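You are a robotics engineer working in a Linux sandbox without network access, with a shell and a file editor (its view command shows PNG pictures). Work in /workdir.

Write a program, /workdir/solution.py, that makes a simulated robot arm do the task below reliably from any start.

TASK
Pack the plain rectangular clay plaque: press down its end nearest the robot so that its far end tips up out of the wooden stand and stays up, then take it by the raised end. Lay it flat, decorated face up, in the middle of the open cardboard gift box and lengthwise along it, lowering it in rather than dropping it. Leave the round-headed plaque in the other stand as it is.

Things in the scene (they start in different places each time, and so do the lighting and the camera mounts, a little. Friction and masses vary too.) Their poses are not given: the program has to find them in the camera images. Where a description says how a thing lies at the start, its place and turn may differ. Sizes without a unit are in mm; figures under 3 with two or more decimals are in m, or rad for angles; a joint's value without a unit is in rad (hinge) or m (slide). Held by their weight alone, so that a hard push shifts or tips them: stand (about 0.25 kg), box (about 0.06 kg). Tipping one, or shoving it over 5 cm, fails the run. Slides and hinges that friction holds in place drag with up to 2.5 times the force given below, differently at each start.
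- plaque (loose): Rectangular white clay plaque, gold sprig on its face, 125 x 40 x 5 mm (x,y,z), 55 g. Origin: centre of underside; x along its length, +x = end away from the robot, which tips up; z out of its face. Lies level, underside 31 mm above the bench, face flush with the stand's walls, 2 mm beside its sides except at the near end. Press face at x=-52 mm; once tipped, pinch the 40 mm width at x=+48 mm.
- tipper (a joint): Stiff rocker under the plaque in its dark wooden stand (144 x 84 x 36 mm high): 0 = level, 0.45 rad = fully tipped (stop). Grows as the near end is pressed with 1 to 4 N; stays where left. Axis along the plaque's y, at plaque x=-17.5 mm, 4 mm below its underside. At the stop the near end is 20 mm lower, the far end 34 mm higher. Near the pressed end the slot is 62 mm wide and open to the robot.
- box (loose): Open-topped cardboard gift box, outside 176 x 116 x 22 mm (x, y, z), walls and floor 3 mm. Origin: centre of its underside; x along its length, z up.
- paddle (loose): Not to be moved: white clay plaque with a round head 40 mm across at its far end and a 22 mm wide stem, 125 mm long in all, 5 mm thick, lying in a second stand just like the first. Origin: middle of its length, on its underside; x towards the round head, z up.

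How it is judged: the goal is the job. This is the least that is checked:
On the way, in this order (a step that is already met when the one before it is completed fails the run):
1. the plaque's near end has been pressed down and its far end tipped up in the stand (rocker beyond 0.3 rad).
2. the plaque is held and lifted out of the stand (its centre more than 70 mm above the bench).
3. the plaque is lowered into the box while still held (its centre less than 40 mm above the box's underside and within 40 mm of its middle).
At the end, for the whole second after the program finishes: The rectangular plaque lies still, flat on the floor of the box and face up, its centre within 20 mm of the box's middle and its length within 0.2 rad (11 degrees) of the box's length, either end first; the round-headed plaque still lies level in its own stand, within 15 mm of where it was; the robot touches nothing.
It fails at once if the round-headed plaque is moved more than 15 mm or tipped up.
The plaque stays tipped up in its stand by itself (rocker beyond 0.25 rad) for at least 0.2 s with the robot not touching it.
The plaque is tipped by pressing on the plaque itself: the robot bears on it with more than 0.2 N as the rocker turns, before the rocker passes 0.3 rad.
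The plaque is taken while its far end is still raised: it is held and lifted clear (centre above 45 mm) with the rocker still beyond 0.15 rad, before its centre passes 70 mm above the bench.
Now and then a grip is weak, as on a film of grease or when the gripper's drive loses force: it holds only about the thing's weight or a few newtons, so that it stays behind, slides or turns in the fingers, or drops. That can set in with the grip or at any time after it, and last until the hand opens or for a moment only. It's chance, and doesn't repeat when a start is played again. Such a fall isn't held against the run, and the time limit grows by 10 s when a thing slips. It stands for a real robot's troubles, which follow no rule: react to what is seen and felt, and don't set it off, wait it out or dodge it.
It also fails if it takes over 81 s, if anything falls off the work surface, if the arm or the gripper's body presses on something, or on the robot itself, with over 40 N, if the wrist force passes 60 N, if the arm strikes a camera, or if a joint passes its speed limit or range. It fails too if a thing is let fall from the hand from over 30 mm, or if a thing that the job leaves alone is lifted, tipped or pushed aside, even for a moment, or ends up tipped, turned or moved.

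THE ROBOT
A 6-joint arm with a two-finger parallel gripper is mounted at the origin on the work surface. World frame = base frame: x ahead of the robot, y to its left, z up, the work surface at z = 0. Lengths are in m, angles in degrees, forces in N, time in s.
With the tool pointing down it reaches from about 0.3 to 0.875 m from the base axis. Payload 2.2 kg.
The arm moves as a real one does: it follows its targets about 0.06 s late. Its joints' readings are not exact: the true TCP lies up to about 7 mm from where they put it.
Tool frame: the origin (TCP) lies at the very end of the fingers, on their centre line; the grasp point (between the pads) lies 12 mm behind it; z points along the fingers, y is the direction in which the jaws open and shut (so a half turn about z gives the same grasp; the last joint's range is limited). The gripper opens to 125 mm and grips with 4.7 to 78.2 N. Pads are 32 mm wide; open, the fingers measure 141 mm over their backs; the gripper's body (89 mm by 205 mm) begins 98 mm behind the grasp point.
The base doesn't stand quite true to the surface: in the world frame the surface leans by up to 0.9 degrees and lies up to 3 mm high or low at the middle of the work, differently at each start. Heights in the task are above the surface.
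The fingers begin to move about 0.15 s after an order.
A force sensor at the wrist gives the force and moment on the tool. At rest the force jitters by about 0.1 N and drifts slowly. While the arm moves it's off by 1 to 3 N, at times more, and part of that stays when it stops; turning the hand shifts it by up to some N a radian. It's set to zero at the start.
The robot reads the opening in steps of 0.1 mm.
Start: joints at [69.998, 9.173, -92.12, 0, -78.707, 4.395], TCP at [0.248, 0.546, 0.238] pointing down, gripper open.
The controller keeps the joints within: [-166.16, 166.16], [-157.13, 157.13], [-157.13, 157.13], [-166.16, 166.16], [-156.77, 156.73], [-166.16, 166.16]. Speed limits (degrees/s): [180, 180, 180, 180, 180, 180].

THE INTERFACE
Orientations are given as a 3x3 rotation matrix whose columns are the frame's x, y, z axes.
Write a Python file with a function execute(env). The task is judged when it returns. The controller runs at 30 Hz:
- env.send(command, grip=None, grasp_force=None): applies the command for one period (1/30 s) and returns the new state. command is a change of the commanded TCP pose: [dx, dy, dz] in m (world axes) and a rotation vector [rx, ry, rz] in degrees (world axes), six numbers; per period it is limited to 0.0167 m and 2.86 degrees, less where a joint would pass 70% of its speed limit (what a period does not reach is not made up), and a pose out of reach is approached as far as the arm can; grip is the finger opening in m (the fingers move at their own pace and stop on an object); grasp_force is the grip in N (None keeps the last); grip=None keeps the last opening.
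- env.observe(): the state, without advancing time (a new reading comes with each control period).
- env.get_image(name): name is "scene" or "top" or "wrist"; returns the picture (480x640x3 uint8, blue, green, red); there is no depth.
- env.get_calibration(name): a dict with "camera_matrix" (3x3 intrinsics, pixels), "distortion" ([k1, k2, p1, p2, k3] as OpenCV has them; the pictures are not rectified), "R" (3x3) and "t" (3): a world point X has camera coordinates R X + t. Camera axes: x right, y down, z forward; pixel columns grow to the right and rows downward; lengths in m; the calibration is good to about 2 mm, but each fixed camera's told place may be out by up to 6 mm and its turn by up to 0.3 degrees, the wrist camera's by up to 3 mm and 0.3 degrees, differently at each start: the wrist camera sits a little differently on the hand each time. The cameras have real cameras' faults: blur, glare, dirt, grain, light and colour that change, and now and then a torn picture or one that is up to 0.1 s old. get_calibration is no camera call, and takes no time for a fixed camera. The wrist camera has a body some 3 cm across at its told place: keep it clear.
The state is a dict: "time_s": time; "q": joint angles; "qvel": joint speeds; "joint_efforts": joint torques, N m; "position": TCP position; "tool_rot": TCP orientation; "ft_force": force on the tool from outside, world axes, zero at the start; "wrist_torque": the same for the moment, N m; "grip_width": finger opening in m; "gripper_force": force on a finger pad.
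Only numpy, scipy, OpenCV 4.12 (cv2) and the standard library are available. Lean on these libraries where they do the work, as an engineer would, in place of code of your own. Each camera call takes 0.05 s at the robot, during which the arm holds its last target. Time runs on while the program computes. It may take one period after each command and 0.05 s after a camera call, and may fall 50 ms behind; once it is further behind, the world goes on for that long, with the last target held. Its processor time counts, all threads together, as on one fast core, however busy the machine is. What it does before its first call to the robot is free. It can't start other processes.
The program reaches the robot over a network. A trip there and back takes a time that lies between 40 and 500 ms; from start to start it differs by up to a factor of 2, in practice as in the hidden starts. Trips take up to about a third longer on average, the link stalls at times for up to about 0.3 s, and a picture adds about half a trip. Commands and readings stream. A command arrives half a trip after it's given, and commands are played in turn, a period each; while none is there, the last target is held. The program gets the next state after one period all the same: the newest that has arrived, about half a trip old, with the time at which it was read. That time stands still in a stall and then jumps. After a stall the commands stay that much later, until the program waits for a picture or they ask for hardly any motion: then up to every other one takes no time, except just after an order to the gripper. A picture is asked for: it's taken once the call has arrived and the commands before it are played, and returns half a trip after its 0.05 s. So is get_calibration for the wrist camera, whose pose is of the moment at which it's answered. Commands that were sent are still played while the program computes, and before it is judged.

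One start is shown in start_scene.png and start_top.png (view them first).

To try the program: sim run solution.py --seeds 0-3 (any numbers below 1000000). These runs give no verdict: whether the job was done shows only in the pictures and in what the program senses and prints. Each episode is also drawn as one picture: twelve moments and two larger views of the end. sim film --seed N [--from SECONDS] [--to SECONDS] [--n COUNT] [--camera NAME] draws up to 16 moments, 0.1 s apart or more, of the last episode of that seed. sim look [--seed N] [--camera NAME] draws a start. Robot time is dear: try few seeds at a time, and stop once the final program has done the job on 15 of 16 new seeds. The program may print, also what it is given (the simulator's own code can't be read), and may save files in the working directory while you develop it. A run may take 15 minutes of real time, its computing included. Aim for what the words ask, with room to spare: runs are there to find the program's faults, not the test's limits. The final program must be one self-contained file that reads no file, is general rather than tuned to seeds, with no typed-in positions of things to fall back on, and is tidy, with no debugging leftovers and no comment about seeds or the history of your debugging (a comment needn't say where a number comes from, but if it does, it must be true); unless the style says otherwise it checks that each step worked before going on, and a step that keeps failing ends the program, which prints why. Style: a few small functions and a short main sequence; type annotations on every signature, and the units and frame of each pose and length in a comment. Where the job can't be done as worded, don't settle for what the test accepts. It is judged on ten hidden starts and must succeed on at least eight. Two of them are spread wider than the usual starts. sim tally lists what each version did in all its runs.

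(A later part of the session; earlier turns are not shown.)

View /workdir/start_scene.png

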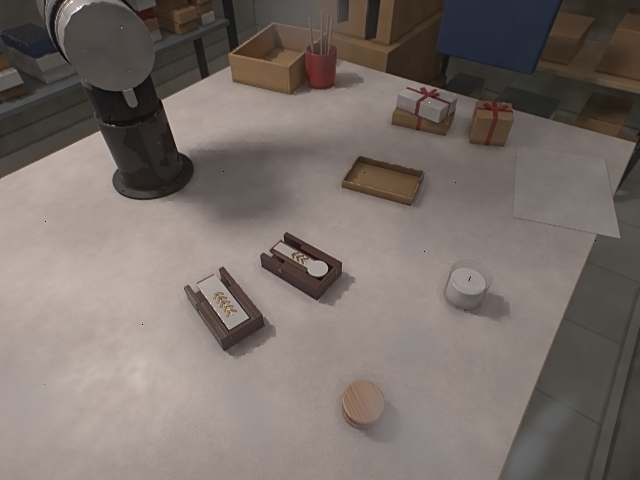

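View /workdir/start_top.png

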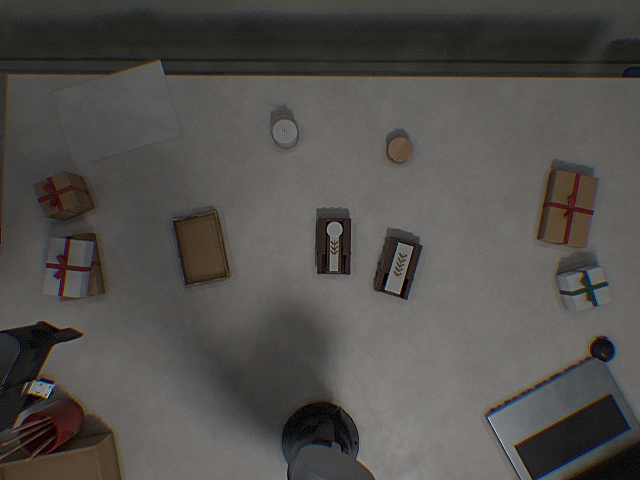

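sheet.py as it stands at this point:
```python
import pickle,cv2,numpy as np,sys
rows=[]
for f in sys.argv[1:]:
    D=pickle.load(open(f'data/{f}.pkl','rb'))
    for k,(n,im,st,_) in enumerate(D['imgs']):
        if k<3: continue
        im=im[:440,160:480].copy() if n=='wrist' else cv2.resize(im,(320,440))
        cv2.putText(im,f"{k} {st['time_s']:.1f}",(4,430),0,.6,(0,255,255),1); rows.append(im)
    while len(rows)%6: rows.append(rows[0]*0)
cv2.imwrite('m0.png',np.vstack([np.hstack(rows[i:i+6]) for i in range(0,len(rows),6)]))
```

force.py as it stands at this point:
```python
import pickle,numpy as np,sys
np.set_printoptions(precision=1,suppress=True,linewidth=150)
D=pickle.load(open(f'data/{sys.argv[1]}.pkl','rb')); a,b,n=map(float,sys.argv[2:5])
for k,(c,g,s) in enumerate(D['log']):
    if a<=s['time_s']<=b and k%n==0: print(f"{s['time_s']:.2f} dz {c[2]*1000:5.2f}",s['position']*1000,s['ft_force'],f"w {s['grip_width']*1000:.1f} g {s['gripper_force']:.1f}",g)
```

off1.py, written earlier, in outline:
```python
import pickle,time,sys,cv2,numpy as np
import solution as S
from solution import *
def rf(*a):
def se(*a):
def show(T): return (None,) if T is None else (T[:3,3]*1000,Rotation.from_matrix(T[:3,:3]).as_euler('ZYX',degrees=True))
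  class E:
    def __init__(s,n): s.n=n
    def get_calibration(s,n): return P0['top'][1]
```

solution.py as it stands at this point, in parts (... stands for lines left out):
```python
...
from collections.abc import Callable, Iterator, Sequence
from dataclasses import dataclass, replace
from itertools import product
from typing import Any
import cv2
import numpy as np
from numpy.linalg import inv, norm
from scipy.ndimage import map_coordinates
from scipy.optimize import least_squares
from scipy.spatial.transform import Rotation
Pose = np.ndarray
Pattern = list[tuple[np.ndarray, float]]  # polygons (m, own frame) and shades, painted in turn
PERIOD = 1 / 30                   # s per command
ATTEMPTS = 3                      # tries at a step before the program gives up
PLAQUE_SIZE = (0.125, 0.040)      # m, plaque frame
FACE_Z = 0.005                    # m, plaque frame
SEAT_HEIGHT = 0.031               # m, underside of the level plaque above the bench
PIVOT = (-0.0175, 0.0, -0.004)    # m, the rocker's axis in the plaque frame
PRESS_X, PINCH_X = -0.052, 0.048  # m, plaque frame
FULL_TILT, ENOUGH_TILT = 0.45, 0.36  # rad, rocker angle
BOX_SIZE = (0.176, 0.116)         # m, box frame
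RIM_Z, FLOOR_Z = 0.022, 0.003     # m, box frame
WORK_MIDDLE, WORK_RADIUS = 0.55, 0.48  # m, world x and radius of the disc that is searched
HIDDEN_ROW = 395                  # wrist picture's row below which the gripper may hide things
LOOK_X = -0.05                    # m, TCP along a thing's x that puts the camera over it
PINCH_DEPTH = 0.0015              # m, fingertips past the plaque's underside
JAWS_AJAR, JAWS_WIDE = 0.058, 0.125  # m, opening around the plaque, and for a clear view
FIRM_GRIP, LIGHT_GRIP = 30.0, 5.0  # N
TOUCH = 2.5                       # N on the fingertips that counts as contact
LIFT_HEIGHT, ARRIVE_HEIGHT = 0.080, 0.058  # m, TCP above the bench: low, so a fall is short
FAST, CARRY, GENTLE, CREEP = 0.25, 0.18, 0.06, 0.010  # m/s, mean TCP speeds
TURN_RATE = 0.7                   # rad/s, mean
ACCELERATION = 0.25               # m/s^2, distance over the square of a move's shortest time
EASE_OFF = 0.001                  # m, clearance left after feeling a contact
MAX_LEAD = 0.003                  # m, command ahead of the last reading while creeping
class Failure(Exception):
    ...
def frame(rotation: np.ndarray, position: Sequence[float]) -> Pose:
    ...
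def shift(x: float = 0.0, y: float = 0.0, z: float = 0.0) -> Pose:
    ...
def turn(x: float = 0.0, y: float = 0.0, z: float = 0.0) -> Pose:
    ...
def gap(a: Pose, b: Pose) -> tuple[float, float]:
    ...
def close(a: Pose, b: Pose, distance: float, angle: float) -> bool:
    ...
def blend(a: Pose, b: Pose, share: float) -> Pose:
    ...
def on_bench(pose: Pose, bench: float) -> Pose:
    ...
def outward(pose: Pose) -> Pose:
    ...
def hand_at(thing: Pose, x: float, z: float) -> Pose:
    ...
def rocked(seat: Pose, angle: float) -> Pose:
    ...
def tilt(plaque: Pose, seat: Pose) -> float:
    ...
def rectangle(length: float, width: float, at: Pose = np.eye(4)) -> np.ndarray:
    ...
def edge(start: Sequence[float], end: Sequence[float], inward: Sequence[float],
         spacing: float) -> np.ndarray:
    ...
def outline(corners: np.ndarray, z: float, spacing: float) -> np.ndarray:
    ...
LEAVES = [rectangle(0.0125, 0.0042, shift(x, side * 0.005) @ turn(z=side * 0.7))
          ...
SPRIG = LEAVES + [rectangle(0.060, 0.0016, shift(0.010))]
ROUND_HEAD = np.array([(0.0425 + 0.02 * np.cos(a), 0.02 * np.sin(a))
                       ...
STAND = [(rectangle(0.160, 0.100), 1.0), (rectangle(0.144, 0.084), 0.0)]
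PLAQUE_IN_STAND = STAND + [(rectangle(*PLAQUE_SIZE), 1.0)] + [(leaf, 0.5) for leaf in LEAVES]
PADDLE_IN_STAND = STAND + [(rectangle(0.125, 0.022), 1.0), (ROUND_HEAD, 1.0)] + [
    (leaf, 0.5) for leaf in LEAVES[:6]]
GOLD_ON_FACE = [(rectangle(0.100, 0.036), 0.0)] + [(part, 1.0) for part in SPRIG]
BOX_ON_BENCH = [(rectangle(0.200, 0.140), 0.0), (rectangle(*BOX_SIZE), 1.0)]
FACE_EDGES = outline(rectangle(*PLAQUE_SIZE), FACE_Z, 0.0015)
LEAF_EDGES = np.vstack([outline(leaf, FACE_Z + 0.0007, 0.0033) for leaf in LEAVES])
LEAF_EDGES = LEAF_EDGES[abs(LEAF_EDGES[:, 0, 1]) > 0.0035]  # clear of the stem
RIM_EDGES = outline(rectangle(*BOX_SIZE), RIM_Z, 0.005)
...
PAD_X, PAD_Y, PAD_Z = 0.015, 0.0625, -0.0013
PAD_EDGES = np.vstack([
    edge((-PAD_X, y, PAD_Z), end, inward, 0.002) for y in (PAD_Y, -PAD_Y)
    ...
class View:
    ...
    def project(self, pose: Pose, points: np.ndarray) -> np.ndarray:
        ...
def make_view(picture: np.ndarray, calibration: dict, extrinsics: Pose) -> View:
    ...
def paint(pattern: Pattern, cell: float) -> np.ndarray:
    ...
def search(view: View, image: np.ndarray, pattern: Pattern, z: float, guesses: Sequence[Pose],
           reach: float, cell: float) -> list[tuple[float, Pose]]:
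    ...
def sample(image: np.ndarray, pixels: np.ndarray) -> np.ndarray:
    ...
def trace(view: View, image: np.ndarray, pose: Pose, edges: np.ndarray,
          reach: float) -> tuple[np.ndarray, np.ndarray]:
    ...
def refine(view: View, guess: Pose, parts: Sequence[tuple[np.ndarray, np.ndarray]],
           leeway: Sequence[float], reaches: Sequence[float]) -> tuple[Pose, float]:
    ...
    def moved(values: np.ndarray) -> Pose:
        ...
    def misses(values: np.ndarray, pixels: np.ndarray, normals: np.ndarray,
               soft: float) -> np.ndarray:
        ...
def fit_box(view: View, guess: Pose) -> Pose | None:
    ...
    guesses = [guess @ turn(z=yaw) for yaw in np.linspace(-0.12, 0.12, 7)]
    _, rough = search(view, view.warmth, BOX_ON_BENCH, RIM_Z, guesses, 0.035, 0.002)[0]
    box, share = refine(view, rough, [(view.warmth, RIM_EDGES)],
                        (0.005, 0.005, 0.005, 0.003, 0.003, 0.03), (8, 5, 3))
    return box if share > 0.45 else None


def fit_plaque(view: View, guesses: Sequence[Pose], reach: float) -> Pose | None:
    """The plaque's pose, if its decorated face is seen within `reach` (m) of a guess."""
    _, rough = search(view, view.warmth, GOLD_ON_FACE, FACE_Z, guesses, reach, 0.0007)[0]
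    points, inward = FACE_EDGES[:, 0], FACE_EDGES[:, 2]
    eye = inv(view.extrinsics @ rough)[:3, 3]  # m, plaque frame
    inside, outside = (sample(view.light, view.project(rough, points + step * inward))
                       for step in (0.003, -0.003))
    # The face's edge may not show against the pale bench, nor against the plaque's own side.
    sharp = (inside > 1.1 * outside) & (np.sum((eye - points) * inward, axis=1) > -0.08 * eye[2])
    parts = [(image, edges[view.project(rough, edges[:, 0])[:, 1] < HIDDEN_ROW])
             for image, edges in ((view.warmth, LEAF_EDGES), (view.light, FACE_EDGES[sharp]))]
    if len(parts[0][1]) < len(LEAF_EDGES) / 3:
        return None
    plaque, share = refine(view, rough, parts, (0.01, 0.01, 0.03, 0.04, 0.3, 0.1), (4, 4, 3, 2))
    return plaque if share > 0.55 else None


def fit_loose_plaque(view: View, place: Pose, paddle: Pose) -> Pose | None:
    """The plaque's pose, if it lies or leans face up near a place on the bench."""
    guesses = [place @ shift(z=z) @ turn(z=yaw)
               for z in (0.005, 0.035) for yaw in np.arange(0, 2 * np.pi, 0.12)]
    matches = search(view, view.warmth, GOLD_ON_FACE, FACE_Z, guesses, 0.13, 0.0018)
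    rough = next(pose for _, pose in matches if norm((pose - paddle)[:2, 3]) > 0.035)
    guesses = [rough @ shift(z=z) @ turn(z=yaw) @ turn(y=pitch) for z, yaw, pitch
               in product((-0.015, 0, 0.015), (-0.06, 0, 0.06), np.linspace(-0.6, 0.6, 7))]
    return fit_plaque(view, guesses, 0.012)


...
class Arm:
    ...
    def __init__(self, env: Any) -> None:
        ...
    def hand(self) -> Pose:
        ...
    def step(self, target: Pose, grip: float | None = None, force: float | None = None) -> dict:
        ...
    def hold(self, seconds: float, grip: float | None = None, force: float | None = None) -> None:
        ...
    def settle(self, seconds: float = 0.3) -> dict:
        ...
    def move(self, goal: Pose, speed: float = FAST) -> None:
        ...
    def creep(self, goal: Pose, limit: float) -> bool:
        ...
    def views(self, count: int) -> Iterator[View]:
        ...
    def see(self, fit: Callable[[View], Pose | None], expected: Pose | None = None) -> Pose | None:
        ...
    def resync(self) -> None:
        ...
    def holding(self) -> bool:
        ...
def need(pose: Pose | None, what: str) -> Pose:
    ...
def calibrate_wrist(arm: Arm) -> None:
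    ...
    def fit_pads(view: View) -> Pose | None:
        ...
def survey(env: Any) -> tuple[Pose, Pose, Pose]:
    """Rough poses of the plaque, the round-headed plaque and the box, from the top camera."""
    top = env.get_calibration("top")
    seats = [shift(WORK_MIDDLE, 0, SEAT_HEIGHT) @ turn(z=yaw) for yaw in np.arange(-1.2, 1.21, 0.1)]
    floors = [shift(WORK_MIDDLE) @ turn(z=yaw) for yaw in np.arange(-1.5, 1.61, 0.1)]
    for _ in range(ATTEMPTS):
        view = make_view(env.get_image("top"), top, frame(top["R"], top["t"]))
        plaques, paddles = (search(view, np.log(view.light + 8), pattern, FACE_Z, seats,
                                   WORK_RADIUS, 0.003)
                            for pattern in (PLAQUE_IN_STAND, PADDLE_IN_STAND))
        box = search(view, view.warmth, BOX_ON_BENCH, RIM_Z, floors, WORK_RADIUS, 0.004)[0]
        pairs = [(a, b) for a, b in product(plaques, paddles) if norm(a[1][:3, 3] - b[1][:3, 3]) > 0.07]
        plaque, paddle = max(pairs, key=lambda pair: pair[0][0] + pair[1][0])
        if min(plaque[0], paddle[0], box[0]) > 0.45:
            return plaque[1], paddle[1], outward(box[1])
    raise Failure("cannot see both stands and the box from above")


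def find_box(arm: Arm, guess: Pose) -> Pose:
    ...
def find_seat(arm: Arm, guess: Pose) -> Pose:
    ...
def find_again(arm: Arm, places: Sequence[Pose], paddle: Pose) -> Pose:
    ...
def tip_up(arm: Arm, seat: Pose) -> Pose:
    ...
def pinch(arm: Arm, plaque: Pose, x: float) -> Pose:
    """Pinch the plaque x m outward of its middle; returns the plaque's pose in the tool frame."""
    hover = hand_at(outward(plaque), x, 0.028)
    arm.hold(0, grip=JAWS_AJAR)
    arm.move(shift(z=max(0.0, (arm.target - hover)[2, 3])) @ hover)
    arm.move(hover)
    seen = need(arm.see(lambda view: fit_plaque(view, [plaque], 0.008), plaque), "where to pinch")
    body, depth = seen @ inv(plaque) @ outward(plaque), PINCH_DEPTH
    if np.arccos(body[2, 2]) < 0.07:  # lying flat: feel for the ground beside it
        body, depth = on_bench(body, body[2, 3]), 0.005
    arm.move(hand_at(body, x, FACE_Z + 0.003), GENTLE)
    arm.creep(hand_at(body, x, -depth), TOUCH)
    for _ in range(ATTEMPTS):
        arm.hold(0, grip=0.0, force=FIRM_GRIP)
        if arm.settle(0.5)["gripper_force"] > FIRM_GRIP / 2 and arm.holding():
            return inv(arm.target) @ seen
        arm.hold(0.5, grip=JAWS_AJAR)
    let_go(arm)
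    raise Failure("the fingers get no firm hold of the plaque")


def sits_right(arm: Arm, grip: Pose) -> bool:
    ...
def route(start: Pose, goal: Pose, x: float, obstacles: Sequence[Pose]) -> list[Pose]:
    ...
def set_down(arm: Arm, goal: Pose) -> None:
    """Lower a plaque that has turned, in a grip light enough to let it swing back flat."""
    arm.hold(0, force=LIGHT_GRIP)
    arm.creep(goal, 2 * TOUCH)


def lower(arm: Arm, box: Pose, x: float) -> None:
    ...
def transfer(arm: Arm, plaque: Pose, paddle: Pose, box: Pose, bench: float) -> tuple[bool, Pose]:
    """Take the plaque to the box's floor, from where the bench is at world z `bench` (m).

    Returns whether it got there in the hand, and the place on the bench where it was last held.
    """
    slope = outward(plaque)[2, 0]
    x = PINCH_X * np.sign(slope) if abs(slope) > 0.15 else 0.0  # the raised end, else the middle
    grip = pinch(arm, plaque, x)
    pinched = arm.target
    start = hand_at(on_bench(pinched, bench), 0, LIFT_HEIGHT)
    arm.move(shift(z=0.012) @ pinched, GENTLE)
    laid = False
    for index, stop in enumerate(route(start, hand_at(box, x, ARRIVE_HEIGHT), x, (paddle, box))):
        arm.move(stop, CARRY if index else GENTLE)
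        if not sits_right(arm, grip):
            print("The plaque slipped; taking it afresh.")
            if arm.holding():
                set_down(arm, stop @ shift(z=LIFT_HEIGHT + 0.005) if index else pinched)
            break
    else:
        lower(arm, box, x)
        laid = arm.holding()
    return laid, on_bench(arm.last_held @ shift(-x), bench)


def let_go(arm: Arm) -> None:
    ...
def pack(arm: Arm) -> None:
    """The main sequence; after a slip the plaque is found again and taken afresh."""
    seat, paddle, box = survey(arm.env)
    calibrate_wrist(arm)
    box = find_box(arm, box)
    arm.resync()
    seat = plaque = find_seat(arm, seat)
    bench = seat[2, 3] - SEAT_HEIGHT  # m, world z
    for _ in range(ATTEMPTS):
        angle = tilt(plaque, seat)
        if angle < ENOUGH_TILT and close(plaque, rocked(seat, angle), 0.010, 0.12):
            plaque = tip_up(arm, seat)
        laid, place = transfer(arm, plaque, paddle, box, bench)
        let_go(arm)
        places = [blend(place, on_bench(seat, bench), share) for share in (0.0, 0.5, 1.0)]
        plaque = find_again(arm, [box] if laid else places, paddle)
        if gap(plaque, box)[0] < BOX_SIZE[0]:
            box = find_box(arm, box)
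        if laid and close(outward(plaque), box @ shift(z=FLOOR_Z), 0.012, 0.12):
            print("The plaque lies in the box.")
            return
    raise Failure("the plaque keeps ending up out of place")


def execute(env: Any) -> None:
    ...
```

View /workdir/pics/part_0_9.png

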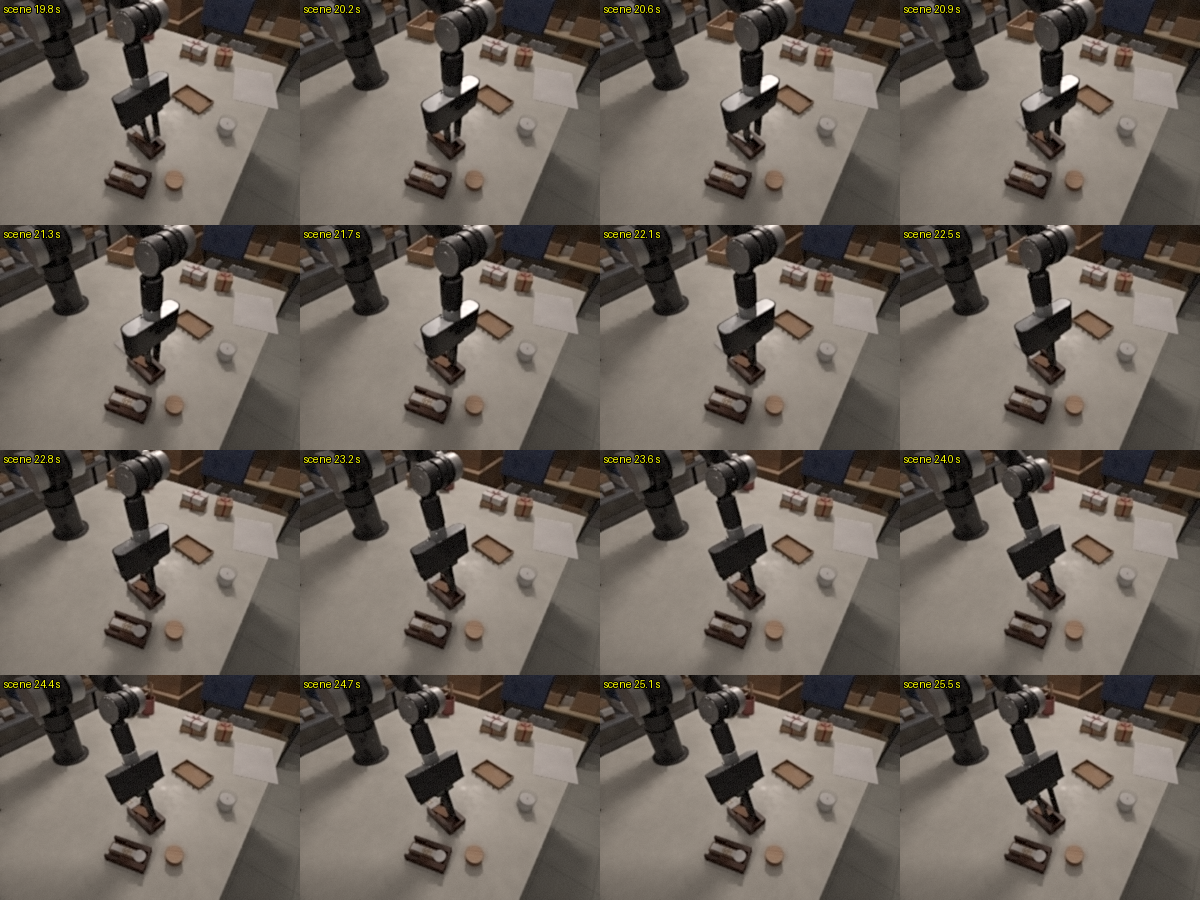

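```bash
cd /workdir; python3 - <<'E'
s=open('solution.py').read()
s=s.replace("guesses, 0.13, 0.0018)","guesses, 0.17, 0.0018)")
s=s.replace('''        places = [blend(place, on_bench(seat, bench), share) for share in (0.0, 0.5, 1.0)]
''','''        places = [place, place @ shift(-0.1), on_bench(seat, bench)]
''')
s=s.replace('''    for _ in range(ATTEMPTS):
        arm.hold(0, grip=0.0, force=FIRM_GRIP)
        if arm.settle(0.5)''','''    for _ in range(2 * ATTEMPTS):
        arm.hold(0, grip=0.0, force=FIRM_GRIP)
        if arm.settle(0.5)''')
s=s.replace('''    arm.hold(0, force=LIGHT_GRIP)
    arm.creep(goal, 2 * TOUCH)
''','''    arm.hold(0.3, force=LIGHT_GRIP)
    if arm.holding():
        arm.creep(goal, 2 * TOUCH)
''')
s=s.replace('''            if arm.holding():
                set_down(arm, stop @ shift(z=LIFT_HEIGHT + 0.005) if index else pinched)
''','''            set_down(arm, stop @ shift(z=LIFT_HEIGHT + 0.005) if index else pinched)
''')
open('solution.py','w').write(s)
t=open('fault.py').read()
t=t.replace("            s.n+=1\n","            s.n+=1\n            if grip is not None and s.n>s.tick: s.n=10**6\n")
open('fault.py','w').write(t)
E
source inj.sh; inject 12 "1,15,0.039985,10"; inject 10 "0,1,0.039985,999"
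```

```text
seed 12: ran (53.32 s, 0.77 s of it while the program computed)
  peaks (forces smoothed over 0.04 s; joint_speed as a share of its limit): {'wrist_N': 22.37, 'joint_speed': 0.42}
  printed:
      4.7 find_box [382.4 364.5  -7.1] [ 1.9 -0.1 -0. ]
      7.9 find_seat [485.6 -65.7  28.7] [-8.2 -0.7  0.2]
     13.7 tip_up [480.8 -64.9  34.9] [ -8.1 -26.   -0.1]
     18.4 pinch [-48.    0.   -1.5] [   0.    0. -180.]
     19.9 sits_right True
    FAULT 20.3667 [521.5 -64.9  76.5]
     22.7 sits_right False
    The plaque slipped; taking it afresh.
     31.0 set_down [453.2 253.9  -1.8]
     34.7 find_again [403.6 255.8  -5.8] [-0.6 -1.2 -0.3]
     36.0 find_box [382.6 364.7  -7.2] [ 1.9 -0.1 -0. ]
     41.4 pinch [-0.   0.   2.1] [  0.   -0.  179.6]
     43.5 sits_right True
     44.8 sits_right True
     47.9 lower [381.7 363.5  -0.5]
     51.0 find_again [382.4 364.9  -3.9] [ 1.9 -0.8 -0.3]
     51.9 find_box [382.3 364.5  -7.3] [ 2.  -0.1 -0.1]
    The plaque lies in the box.
    saved f_05a8
seed 12 drawn, picture: /workdir/pics/film_20_12.png
1 run
seed 10: ran (51.38 s, 0.8 s of it while the program computed)
  peaks (forces smoothed over 0.04 s; joint_speed as a share of its limit): {'wrist_N': 8.7, 'joint_speed': 0.5}
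  printed:
      4.8 find_box [501.4 194.4  -0.7] [-3.7  0.1  0. ]
      7.6 find_seat [458.4 -57.9  29. ] [-37.9   0.7   0. ]
     14.3 tip_up [455.9 -55.8  35.9] [-37.5 -24.3  -0.2]
     19.5 pinch [-48.    0.   -1.5] [  0.   0. 180.]
    FAULT 19.525 [490.3 -84.7  54.4]
     21.6 sits_right False
    The plaque slipped; taking it afresh.
     26.2 set_down [490.9 -84.6  54.8]
     30.1 find_again [455.7 -54.8  35.6] [-37.6 -24.2   0.1]
     35.5 pinch [-48.    0.   -1.5] [  0.   0. 180.]
     37.2 sits_right True
     38.7 sits_right True
     40.3 sits_right True
     45.6 set_down [549.6 191.2   1.6]
     45.6 lower [549.6 191.2   1.6]
     48.9 find_again [500.7 197.4   1.9] [-3.1  0.7  0.1]
     49.9 find_box [501.8 196.2  -1.1] [-3.   0.2  0. ]
    The plaque lies in the box.
    saved f_8721
seed 10 drawn, picture: /workdir/pics/film_21_10.png
1 run
```

```bash
cd /workdir; python3 sheet.py f_05a8 f_8721; python3 -c "
import cv2; a=cv2.imread('m0.png'); import numpy as np; cv2.imwrite('m0.png',np.vstack([a[440:1320],a[-1320:]]))"; python3 force.py f_8721 40 46.5 4
```

View /workdir/m0.png

```text
40.39 dz -1.07 [549.9 191.3  57.6] [ 0.3 -0.3 -0.7] w 39.6 g 30.0 None
40.51 dz -2.49 [549.7 191.3  57.4] [ 0.1 -0.1 -0.6] w 39.6 g 30.0 None
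40.65 dz -3.18 [549.3 191.1  57.1] [ 0.2 -0.1 -0. ] w 39.6 g 30.0 None
40.77 dz -2.94 [550.1 191.4  53.6] [ 0.  -0.1  1. ] w 39.6 g 30.0 None
40.88 dz -1.85 [549.7 191.2  44.5] [ 0.2 -0.4 -0.2] w 39.6 g 30.0 None
41.04 dz -0.22 [548.7 190.9  28.2] [-0.2  0.1 -0.9] w 39.6 g 30.0 None
41.17 dz  0.00 [548.5 190.8  16.6] [-0.  -0.2 -1. ] w 39.6 g 30.0 None
41.27 dz  0.00 [548.5 190.8  11.5] [ 0.4 -0.5 -0.9] w 39.6 g 30.0 None
41.72 dz -0.33 [549.1 191.1   9.9] [ 0.2 -0.3 -0.8] w 39.6 g 30.0 None
41.84 dz -0.33 [549.3 191.2  10.1] [ 0.4 -0.2 -0.6] w 39.6 g 30.0 None
41.94 dz -0.33 [549.2 191.2  10.1] [ 0.2 -0.2 -0.7] w 39.6 g 30.0 None
42.12 dz -0.06 [550.1 191.5   9.7] [ 0.4  0.1 -0.1] w 39.6 g 30.0 None
42.23 dz -0.33 [550.1 191.5   8.7] [ 0.7 -0.1  1.1] w 39.6 g 30.0 None
42.38 dz  1.07 [550.2 191.5   7.6] [ 1.3 -0.2  3. ] w 39.6 g 30.0 None
42.52 dz  0.39 [550.2 191.4   7. ] [ 1.5 -0.1  3.9] w 39.6 g 30.0 None
42.66 dz  0.00 [549.3 191.1   5.7] [ 0.9 -0.3  2.9] w 39.6 g 30.0 None
42.79 dz -0.13 [548.4 190.8   8.6] [-0.3 -0.4 -0.3] w 39.6 g 30.0 None
42.92 dz -0.37 [548.7 190.9   9.8] [ 0.3 -0.2 -0.6] w 39.6 g 30.0 None
43.04 dz  0.00 [548.4 190.8   9.8] [ 0.2 -0.2 -0.6] w 39.6 g 30.0 None
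43.19 dz  0.00 [549.3 191.2  10.4] [ 0.2 -0.1 -0.6] w 39.6 g 30.0 None
43.32 dz  0.00 [549.5 191.3   9.6] [ 0.2 -0.2 -0.9] w 39.9 g 5.0 None
43.44 dz  0.00 [549.8 191.4   9.5] [ 0.3 -0.1 -0.6] w 39.9 g 5.0 None
43.59 dz  0.00 [550.  191.5   9.5] [ 0.2 -0.1 -0.5] w 39.9 g 5.0 None
44.01 dz -0.33 [550.  191.5   9.3] [ 0.2 -0.2 -0.5] w 39.9 g 5.0 None
44.14 dz -0.33 [550.  191.5   9.3] [ 0.2 -0.2 -0.6] w 39.9 g 5.0 None
44.27 dz -0.06 [550.4 191.7   8.9] [ 0.4 -0.1 -0.3] w 39.9 g 5.0 None
44.38 dz -0.33 [550.2 191.6   7.7] [ 0.  -0.3 -0. ] w 39.9 g 5.0 None
44.53 dz -0.33 [550.4 191.6   6.7] [-0.  -0.1  0.3] w 39.9 g 5.0 None
44.67 dz -0.33 [550.5 191.7   6.1] [ 0.1 -0.2  0.2] w 39.9 g 5.0 None
44.77 dz -0.06 [550.8 191.8   5.4] [ 0.5 -0.2  0.8] w 39.9 g 5.0 None
44.94 dz -0.33 [549.8 191.4   3.3] [ 0.3 -0.1  0.2] w 39.9 g 5.0 None
45.05 dz  0.00 [549.6 191.2   3. ] [ 0.3 -0.1  0.5] w 39.9 g 5.0 None
45.21 dz  0.00 [549.6 191.2   2. ] [ 0.3 -0.   0.4] w 39.9 g 5.0 None
45.33 dz  0.00 [549.6 191.2   1.6] [ 0.1 -0.3  3.7] w 39.9 g 6.8 None
45.73 dz  0.00 [549.6 191.2   1.6] [ 0.  -0.1  4.5] w 39.9 g 7.1 None
45.83 dz  0.00 [549.6 191.2   1.6] [ 0.1 -0.   4.8] w 39.9 g 7.2 0.046
46.01 dz  0.00 [549.6 191.2   1.5] [-0.2  0.   5.8] w 39.9 g 7.7 None
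46.08 dz  0.00 [549.6 191.2   1.5] [-0.1 -0.1  5.8] w 39.9 g 7.8 None
46.26 dz  0.00 [549.6 190.7   1.5] [-0.1 -2.5  6.5] w 42.4 g 3.2 None
46.42 dz  1.00 [549.6 190.7   1.5] [-0.1 -1.6  6.2] w 45.9 g 3.0 None
46.49 dz  0.00 [549.6 190.7   1.5] [-0.1 -1.9  6.1] w 46.0 g 3.0 None
```

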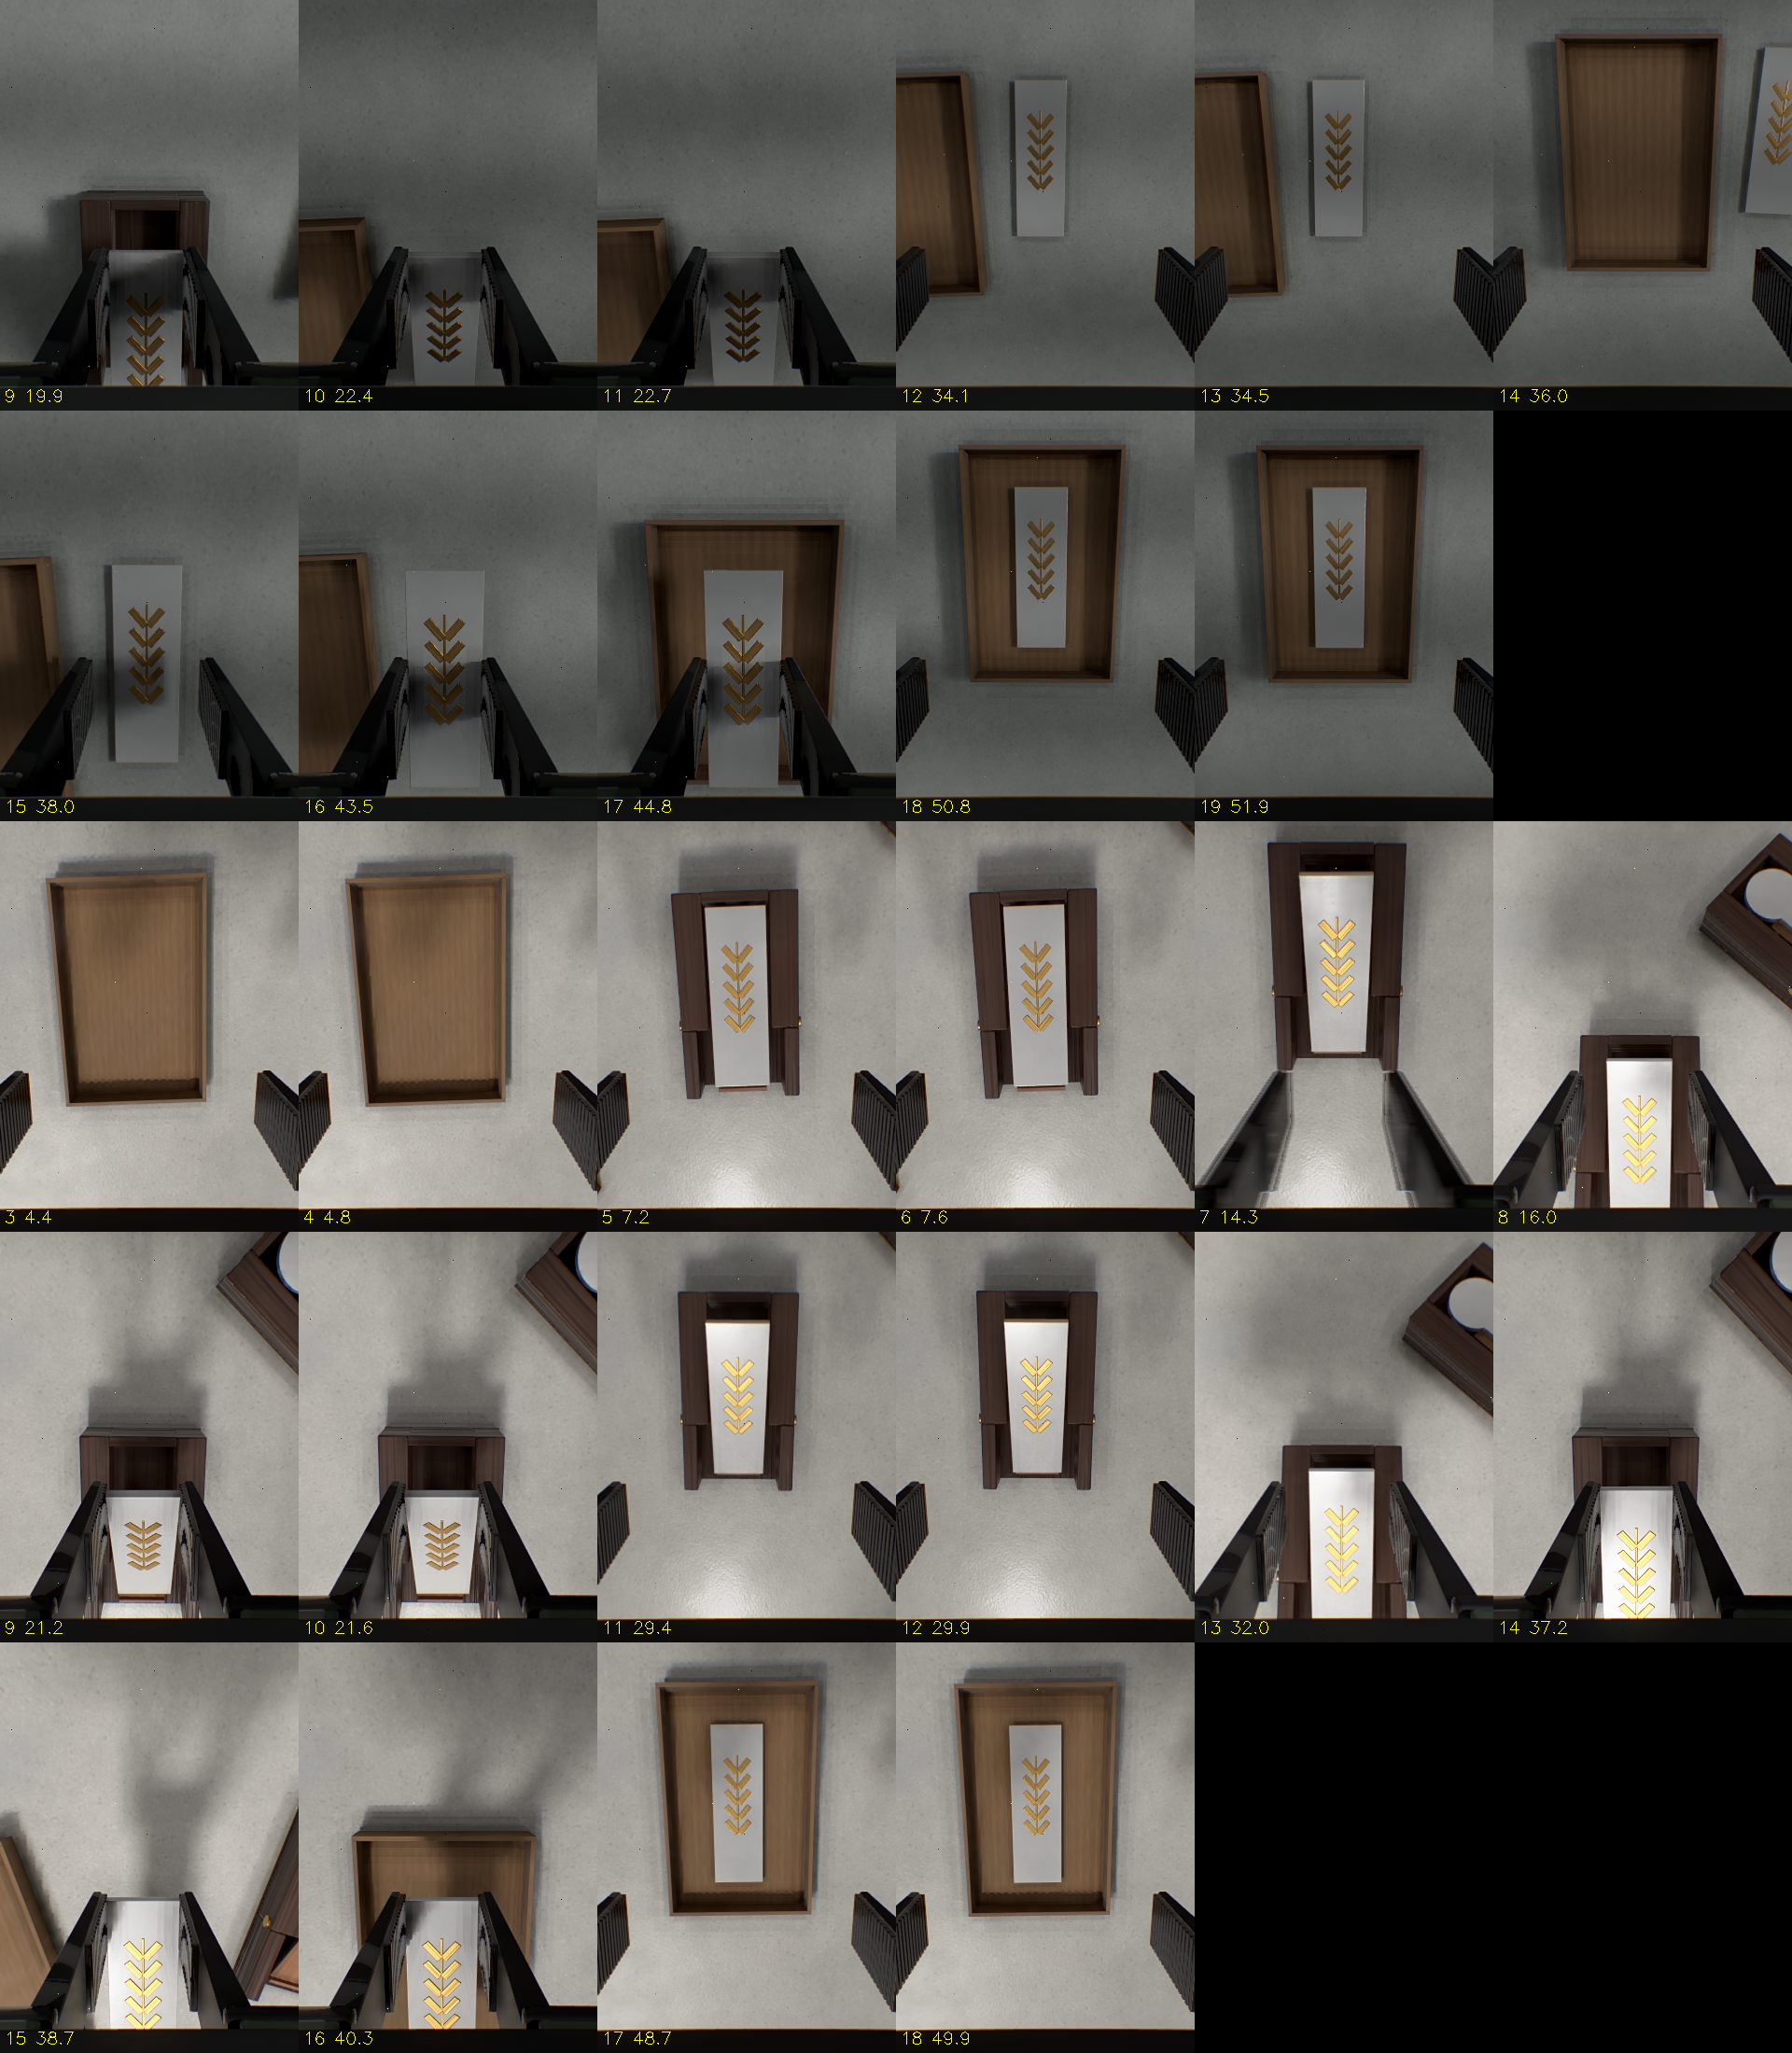

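```bash
cd /workdir; python3 - <<'E'
s=open('solution.py').read()
s=s.replace('''def fit_plaque(view: View, guesses: Sequence[Pose], reach: float) -> Pose | None:
    """The plaque's pose, if its decorated face is seen within `reach` (m) of a guess."""''','''def fit_plaque(view: View, guesses: Sequence[Pose], reach: float,
               pitch: float = 0.3) -> Pose | None:
    """The plaque's pose, if its sprig is seen within `reach` (m) and `pitch` (rad) of a guess."""''')
s=s.replace("(0.01, 0.01, 0.03, 0.04, 0.3, 0.1)","(0.01, 0.01, 0.03, 0.04, pitch, 0.1)")
open('solution.py','w').write(s)
E
cat > off6.py <<'E'
from off1 import *
import glob
for f in sorted(glob.glob('data/[abc]_*.pkl'))+['data/f_8721.pkl']:
    D=pickle.load(open(f,'rb')); I=D['imgs']
    v=make_view(I[1][1],W,M); T,sh=refine(v,np.eye(4),[(v.light,PAD_EDGES)],(0.004,0.004,0.004,0,0,0),(14,8,4,2)); Mm=M@T
    class E:
        def get_calibration(s,n): return [c for k,c,_ in D['cals'] if k=='top'][0]
        def get_image(s,n): return I[0][1]
    seat0,pad,box0=survey(E())
    V=lambda k: make_view(I[k][1],W,Mm@inv(hand(I[k][2])))
    ks=[k for k in range(len(I)) if abs(I[k][2]['tool_rot'][2,2])<.95]
    k=ks[-1] if 'f_' in f else ks[0]
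    seat=fit_plaque(V(ks[0]-2),[seat0@turn(z=y) for y in np.linspace(-.15,.15,7)],.03)
    p=fit_plaque(V(k-1),[rocked(seat,a) for a in np.linspace(0,.45,7)],.012) if 'f_' not in f else fit_loose_plaque(V(k-1),on_bench(seat,seat[2,3]-.031),pad)
    print(f[5:],k,'tilt %.3f'%tilt(p,seat),end=' ')
    for lw in (.3,.01,.003):
        q=fit_plaque(V(k),[p],.008,lw); d=inv(p@shift(.048))@q@shift(.048); print('|',d[:3,3]*1000,'%.3f %.2f'%(tilt(q,seat),rf.last[1]),end=' ')
    print()
E
python3 off6.py
```

```text
a_160c.pkl 8 tilt 0.447 | [ 1.25 -1.39 -0.39] 0.455 1.00 | [ 1.21 -1.4  -0.62] 0.450 1.00 | [ 1.2  -1.4  -0.71] 0.448 1.00 
a_5ad8.pkl 8 tilt 0.445 | [ 0.82 -0.92 -0.23] 0.448 1.00 | [ 0.8  -0.92 -0.33] 0.446 1.00 | [ 0.79 -0.92 -0.38] 0.445 1.00 
a_c6e9.pkl 8 tilt 0.438 | [ 0.17 -1.88  0.17] 0.443 1.00 | [ 0.14 -1.88  0.03] 0.440 1.00 | [ 0.13 -1.88 -0.03] 0.438 1.00 
b_2148.pkl 8 tilt 0.422 | [ 0.01 -1.21  0.09] 0.420 1.00 | [ 0.02 -1.21  0.14] 0.422 1.00 | [ 0.02 -1.21  0.15] 0.422 1.00 
b_a33c.pkl 8 tilt 0.443 | [ 0.22 -1.14 -0.45] 0.451 1.00 | [ 0.19 -1.14 -0.67] 0.446 1.00 | [ 0.18 -1.15 -0.76] 0.444 1.00 
b_d10d.pkl 8 tilt 0.443 | [ 1.05 -1.6   0.06] 0.440 1.00 | [ 1.07 -1.6   0.16] 0.442 1.00 | [ 1.08 -1.6   0.22] 0.443 1.00 
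b_e8d8.pkl 8 tilt 0.436 | [ 0.99 -0.56  0.19] 0.442 1.00 | [ 0.98 -0.55  0.02] 0.438 1.00 | [ 0.97 -0.55 -0.05] 0.437 1.00 
c_05a8.pkl 8 tilt 0.444 | [ 0.81 -1.31  0.09] 0.454 1.00 | [ 0.77 -1.31 -0.2 ] 0.447 1.00 | [ 0.75 -1.31 -0.31] 0.445 1.00 
c_3add.pkl 8 tilt 0.450 | [ 1.7  -1.24 -0.73] 0.441 1.00 | [ 1.75 -1.24 -0.49] 0.447 1.00 | [ 1.77 -1.24 -0.36] 0.449 1.00 
c_557f.pkl 8 tilt 0.441 | [ 0.37 -2.05 -0.55] 0.447 1.00 | [ 0.34 -2.06 -0.72] 0.443 1.00 | [ 0.33 -2.06 -0.8 ] 0.441 1.00 
c_7698.pkl 8 tilt 0.442 | [ 0.63 -2.39 -0.66] 0.446 1.00 | [ 0.61 -2.39 -0.77] 0.443 1.00 | [ 0.6  -2.39 -0.83] 0.442 1.00 
c_8721.pkl 8 tilt 0.435 | [ 0.6  -1.8   0.05] 0.427 1.00 | [ 0.62 -1.8   0.27] 0.433 1.00 | [ 0.62 -1.8   0.35] 0.435 1.00 
c_eb16.pkl 8 tilt 0.447 | [ 0.73 -1.46 -0.21] 0.456 1.00 | [ 0.69 -1.45 -0.5 ] 0.450 1.00 | [ 0.67 -1.45 -0.61] 0.447 1.00 
f_8721.pkl 13 tilt 0.431 | [ 0.92 -2.18  0.13] 0.425 1.00 | [ 0.93 -2.18  0.28] 0.429 1.00 | [ 0.94 -2.18  0.33] 0.430 1.00
```

```bash
cd /workdir; cat > off7.py <<'E'
from off1 import *
for f in sys.argv[1:]:
    D=pickle.load(open(f'data/{f}.pkl','rb')); I=D['imgs']
    v=make_view(I[1][1],W,M); T,sh=refine(v,np.eye(4),[(v.light,PAD_EDGES)],(0.004,0.004,0.004,0,0,0),(14,8,4,2)); Mm=M@T
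    V=lambda k: make_view(I[k][1],W,Mm@inv(hand(I[k][2])))
    g=inv(hand_at(np.eye(4),.048,-.0015))
    for k in range(len(I)):
        if abs(I[k][2]['grip_width']-.04)<.002:
            p=hand(I[k][2])@g; q=fit_plaque(V(k),[p],.015)
            if q is not None: print(f,k,norm(V(k).project(q,LEAF_EDGES[:,0])-V(k).project(p,LEAF_EDGES[:,0]),axis=1).mean().round(1),*show(inv(p@shift(.048))@q@shift(.048)),round(rf.last[1],2))
E
python3 off7.py f_8721 c_8721; python3 force.py f_8721 34 37 2
```

```text
f_8721 14 2.0 [-1.78  0.09 -3.77] [ 0.04 -1.9  -0.3 ] 1.0
f_8721 15 1.7 [-2.84  0.08 -4.67] [ 0.03 -2.19 -0.08] 0.89
f_8721 16 1.7 [-1.19  0.33 -1.44] [ 0.36 -3.24 -0.07] 1.0
c_8721 9 0.3 [-1.74  0.07 -3.04] [ 0.01  0.75 -0.13] 1.0
c_8721 10 0.5 [-2.58  0.05 -4.44] [0.05 1.36 0.12] 0.9
c_8721 11 0.5 [-1.05  0.3  -1.02] [ 0.28 -0.4   0.09] 0.98
34.01 dz -0.31 [488.9 -83.4  57.1] [ 0.6 -0.2  0.2] w 58.0 g 0.0 None
34.08 dz  0.00 [489.2 -83.6  56.6] [ 0.7 -0.3  0.1] w 58.0 g 0.0 None
34.11 dz  0.00 [489.2 -83.7  56.2] [ 0.5 -0.2  0.4] w 58.0 g 0.0 None
34.17 dz  0.00 [489.5 -83.8  55.7] [ 0.5 -0.1  0.2] w 58.0 g 0.0 None
34.27 dz  0.00 [489.9 -84.1  54.8] [ 0.6 -0.1  0.2] w 58.0 g 0.0 None
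34.33 dz  0.00 [489.9 -84.2  54.4] [ 0.3 -0.2  0.1] w 58.0 g 0.0 None
34.69 dz  0.00 [490.1 -84.3  54.2] [ 0.6 -0.3  0. ] w 58.0 g 0.0 0.0
34.77 dz  0.00 [490.  -84.3  54.1] [ 0.5 -0.2  0.2] w 58.0 g 0.0 None
34.83 dz  0.00 [490.  -84.3  54.1] [ 0.5 -0.3 -0. ] w 58.0 g 0.0 None
34.90 dz  0.00 [490.1 -84.3  54.1] [ 0.5 -0.2  0.1] w 58.0 g 0.0 None
34.97 dz  0.00 [490.  -84.3  54.1] [ 0.5 -0.1 -0.1] w 58.0 g 0.0 None
34.99 dz  0.00 [490.  -84.3  54.1] [ 0.4 -0.2  0.1] w 58.0 g 0.0 None
35.06 dz  0.00 [490.1 -84.3  54.1] [ 0.6 -0.2  0.1] w 57.0 g 0.0 None
35.13 dz  0.00 [490.  -84.3  54.1] [ 0.4 -0.2  0.1] w 43.0 g 0.0 None
35.18 dz  0.00 [490.  -84.3  54.1] [ 0.5 -0.3  0. ] w 39.7 g 30.0 None
35.56 dz  1.66 [490.1 -84.3  54.1] [ 0.7 -0.1 -0. ] w 39.9 g 9.8 None
35.63 dz  2.67 [490.1 -84.3  54.1] [ 0.7 -0.2  0. ] w 39.9 g 9.4 None
35.69 dz  1.66 [490.1 -84.3  54.1] [ 0.6 -0.2 -0. ] w 39.9 g 9.3 None
35.76 dz  0.09 [490.1 -84.3  54.1] [ 0.7 -0.3 -0.1] w 39.9 g 9.3 None
35.83 dz  0.43 [489.7 -84.4  54.8] [ 1.   0.1 -2.2] w 39.9 g 9.3 None
35.88 dz  0.73 [488.9 -84.8  57.4] [-0.1 -0.6 -2.2] w 39.9 g 9.3 None
35.95 dz  0.93 [489.9 -84.9  63.5] [ 0.2 -0.5 -0.6] w 39.6 g 30.0 None
36.03 dz  1.02 [492.7 -83.9  68.9] [ 2.  -0.3  1.1] w 39.6 g 30.0 None
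36.08 dz  0.99 [490.5 -82.8  67.8] [ 0.3  1.7 -1.1] w 39.6 g 30.0 None
36.17 dz  0.84 [489.8 -83.1  68.2] [ 3.4 -1.1  0.3] w 39.6 g 30.0 None
36.22 dz  0.59 [488.8 -81.7  68.8] [-1.4  3.6 -0.7] w 39.6 g 30.0 None
36.28 dz  0.27 [487.9 -82.4  70.2] [-1.6 -0.2 -1.5] w 39.6 g 30.0 None
36.36 dz  0.00 [491.1 -82.7  74.3] [1.4 0.6 0. ] w 39.6 g 30.0 None
36.42 dz  0.00 [493.  -83.9  76.7] [0.3 0.6 0.3] w 39.6 g 30.0 None
36.48 dz  0.00 [493.8 -85.3  77.7] [-0.3 -0.7 -0.4] w 39.6 g 30.0 None
36.51 dz  0.00 [492.4 -84.4  77.6] [-2.   1.9 -0.4] w 39.6 g 30.0 None
36.64 dz  0.00 [493.6 -86.4  77.9] [ 2.7 -1.3 -0.4] w 39.6 g 30.0 None
36.69 dz  0.00 [492.6 -86.   77.7] [ 1.7 -1.4 -0.7] w 39.6 g 30.0 None
```

```bash
cd /workdir; cat > h.py <<'E'
from off1 import *
rows=[]
for z in (0,.04,.05,.06,.07,.08,.09):
    r=[]
    for n in ('top','scene'):
        im,c=P0[n]; u=cv2.undistort(im,c['camera_matrix'],c['distortion'])
        g=np.array([(0,-.001,.86),(-.001,0,.26),(0,0,z),(0,0,1)])
        o=cv2.warpPerspective(u,c['camera_matrix']@frame(c['R'],c['t'])[:3]@g,(440,200),flags=cv2.WARP_INVERSE_MAP|cv2.INTER_CUBIC)
        o=cv2.convertScaleAbs(o,alpha=2.2,beta=-110); o[::20,::3]=(0,0,255); o[::3,::20]=(0,0,255); cv2.putText(o,f'{n} {z}',(200,190),0,.5,(0,255,255)); r.append(o)
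    rows.append(np.hstack(r))
cv2.imwrite('m0.png',np.vstack(rows))
E
python3 h.py; sim look --seed 47 --camera scene
```

View /workdir/m0.png

```text
picture: /workdir/pics/look_111.png
```

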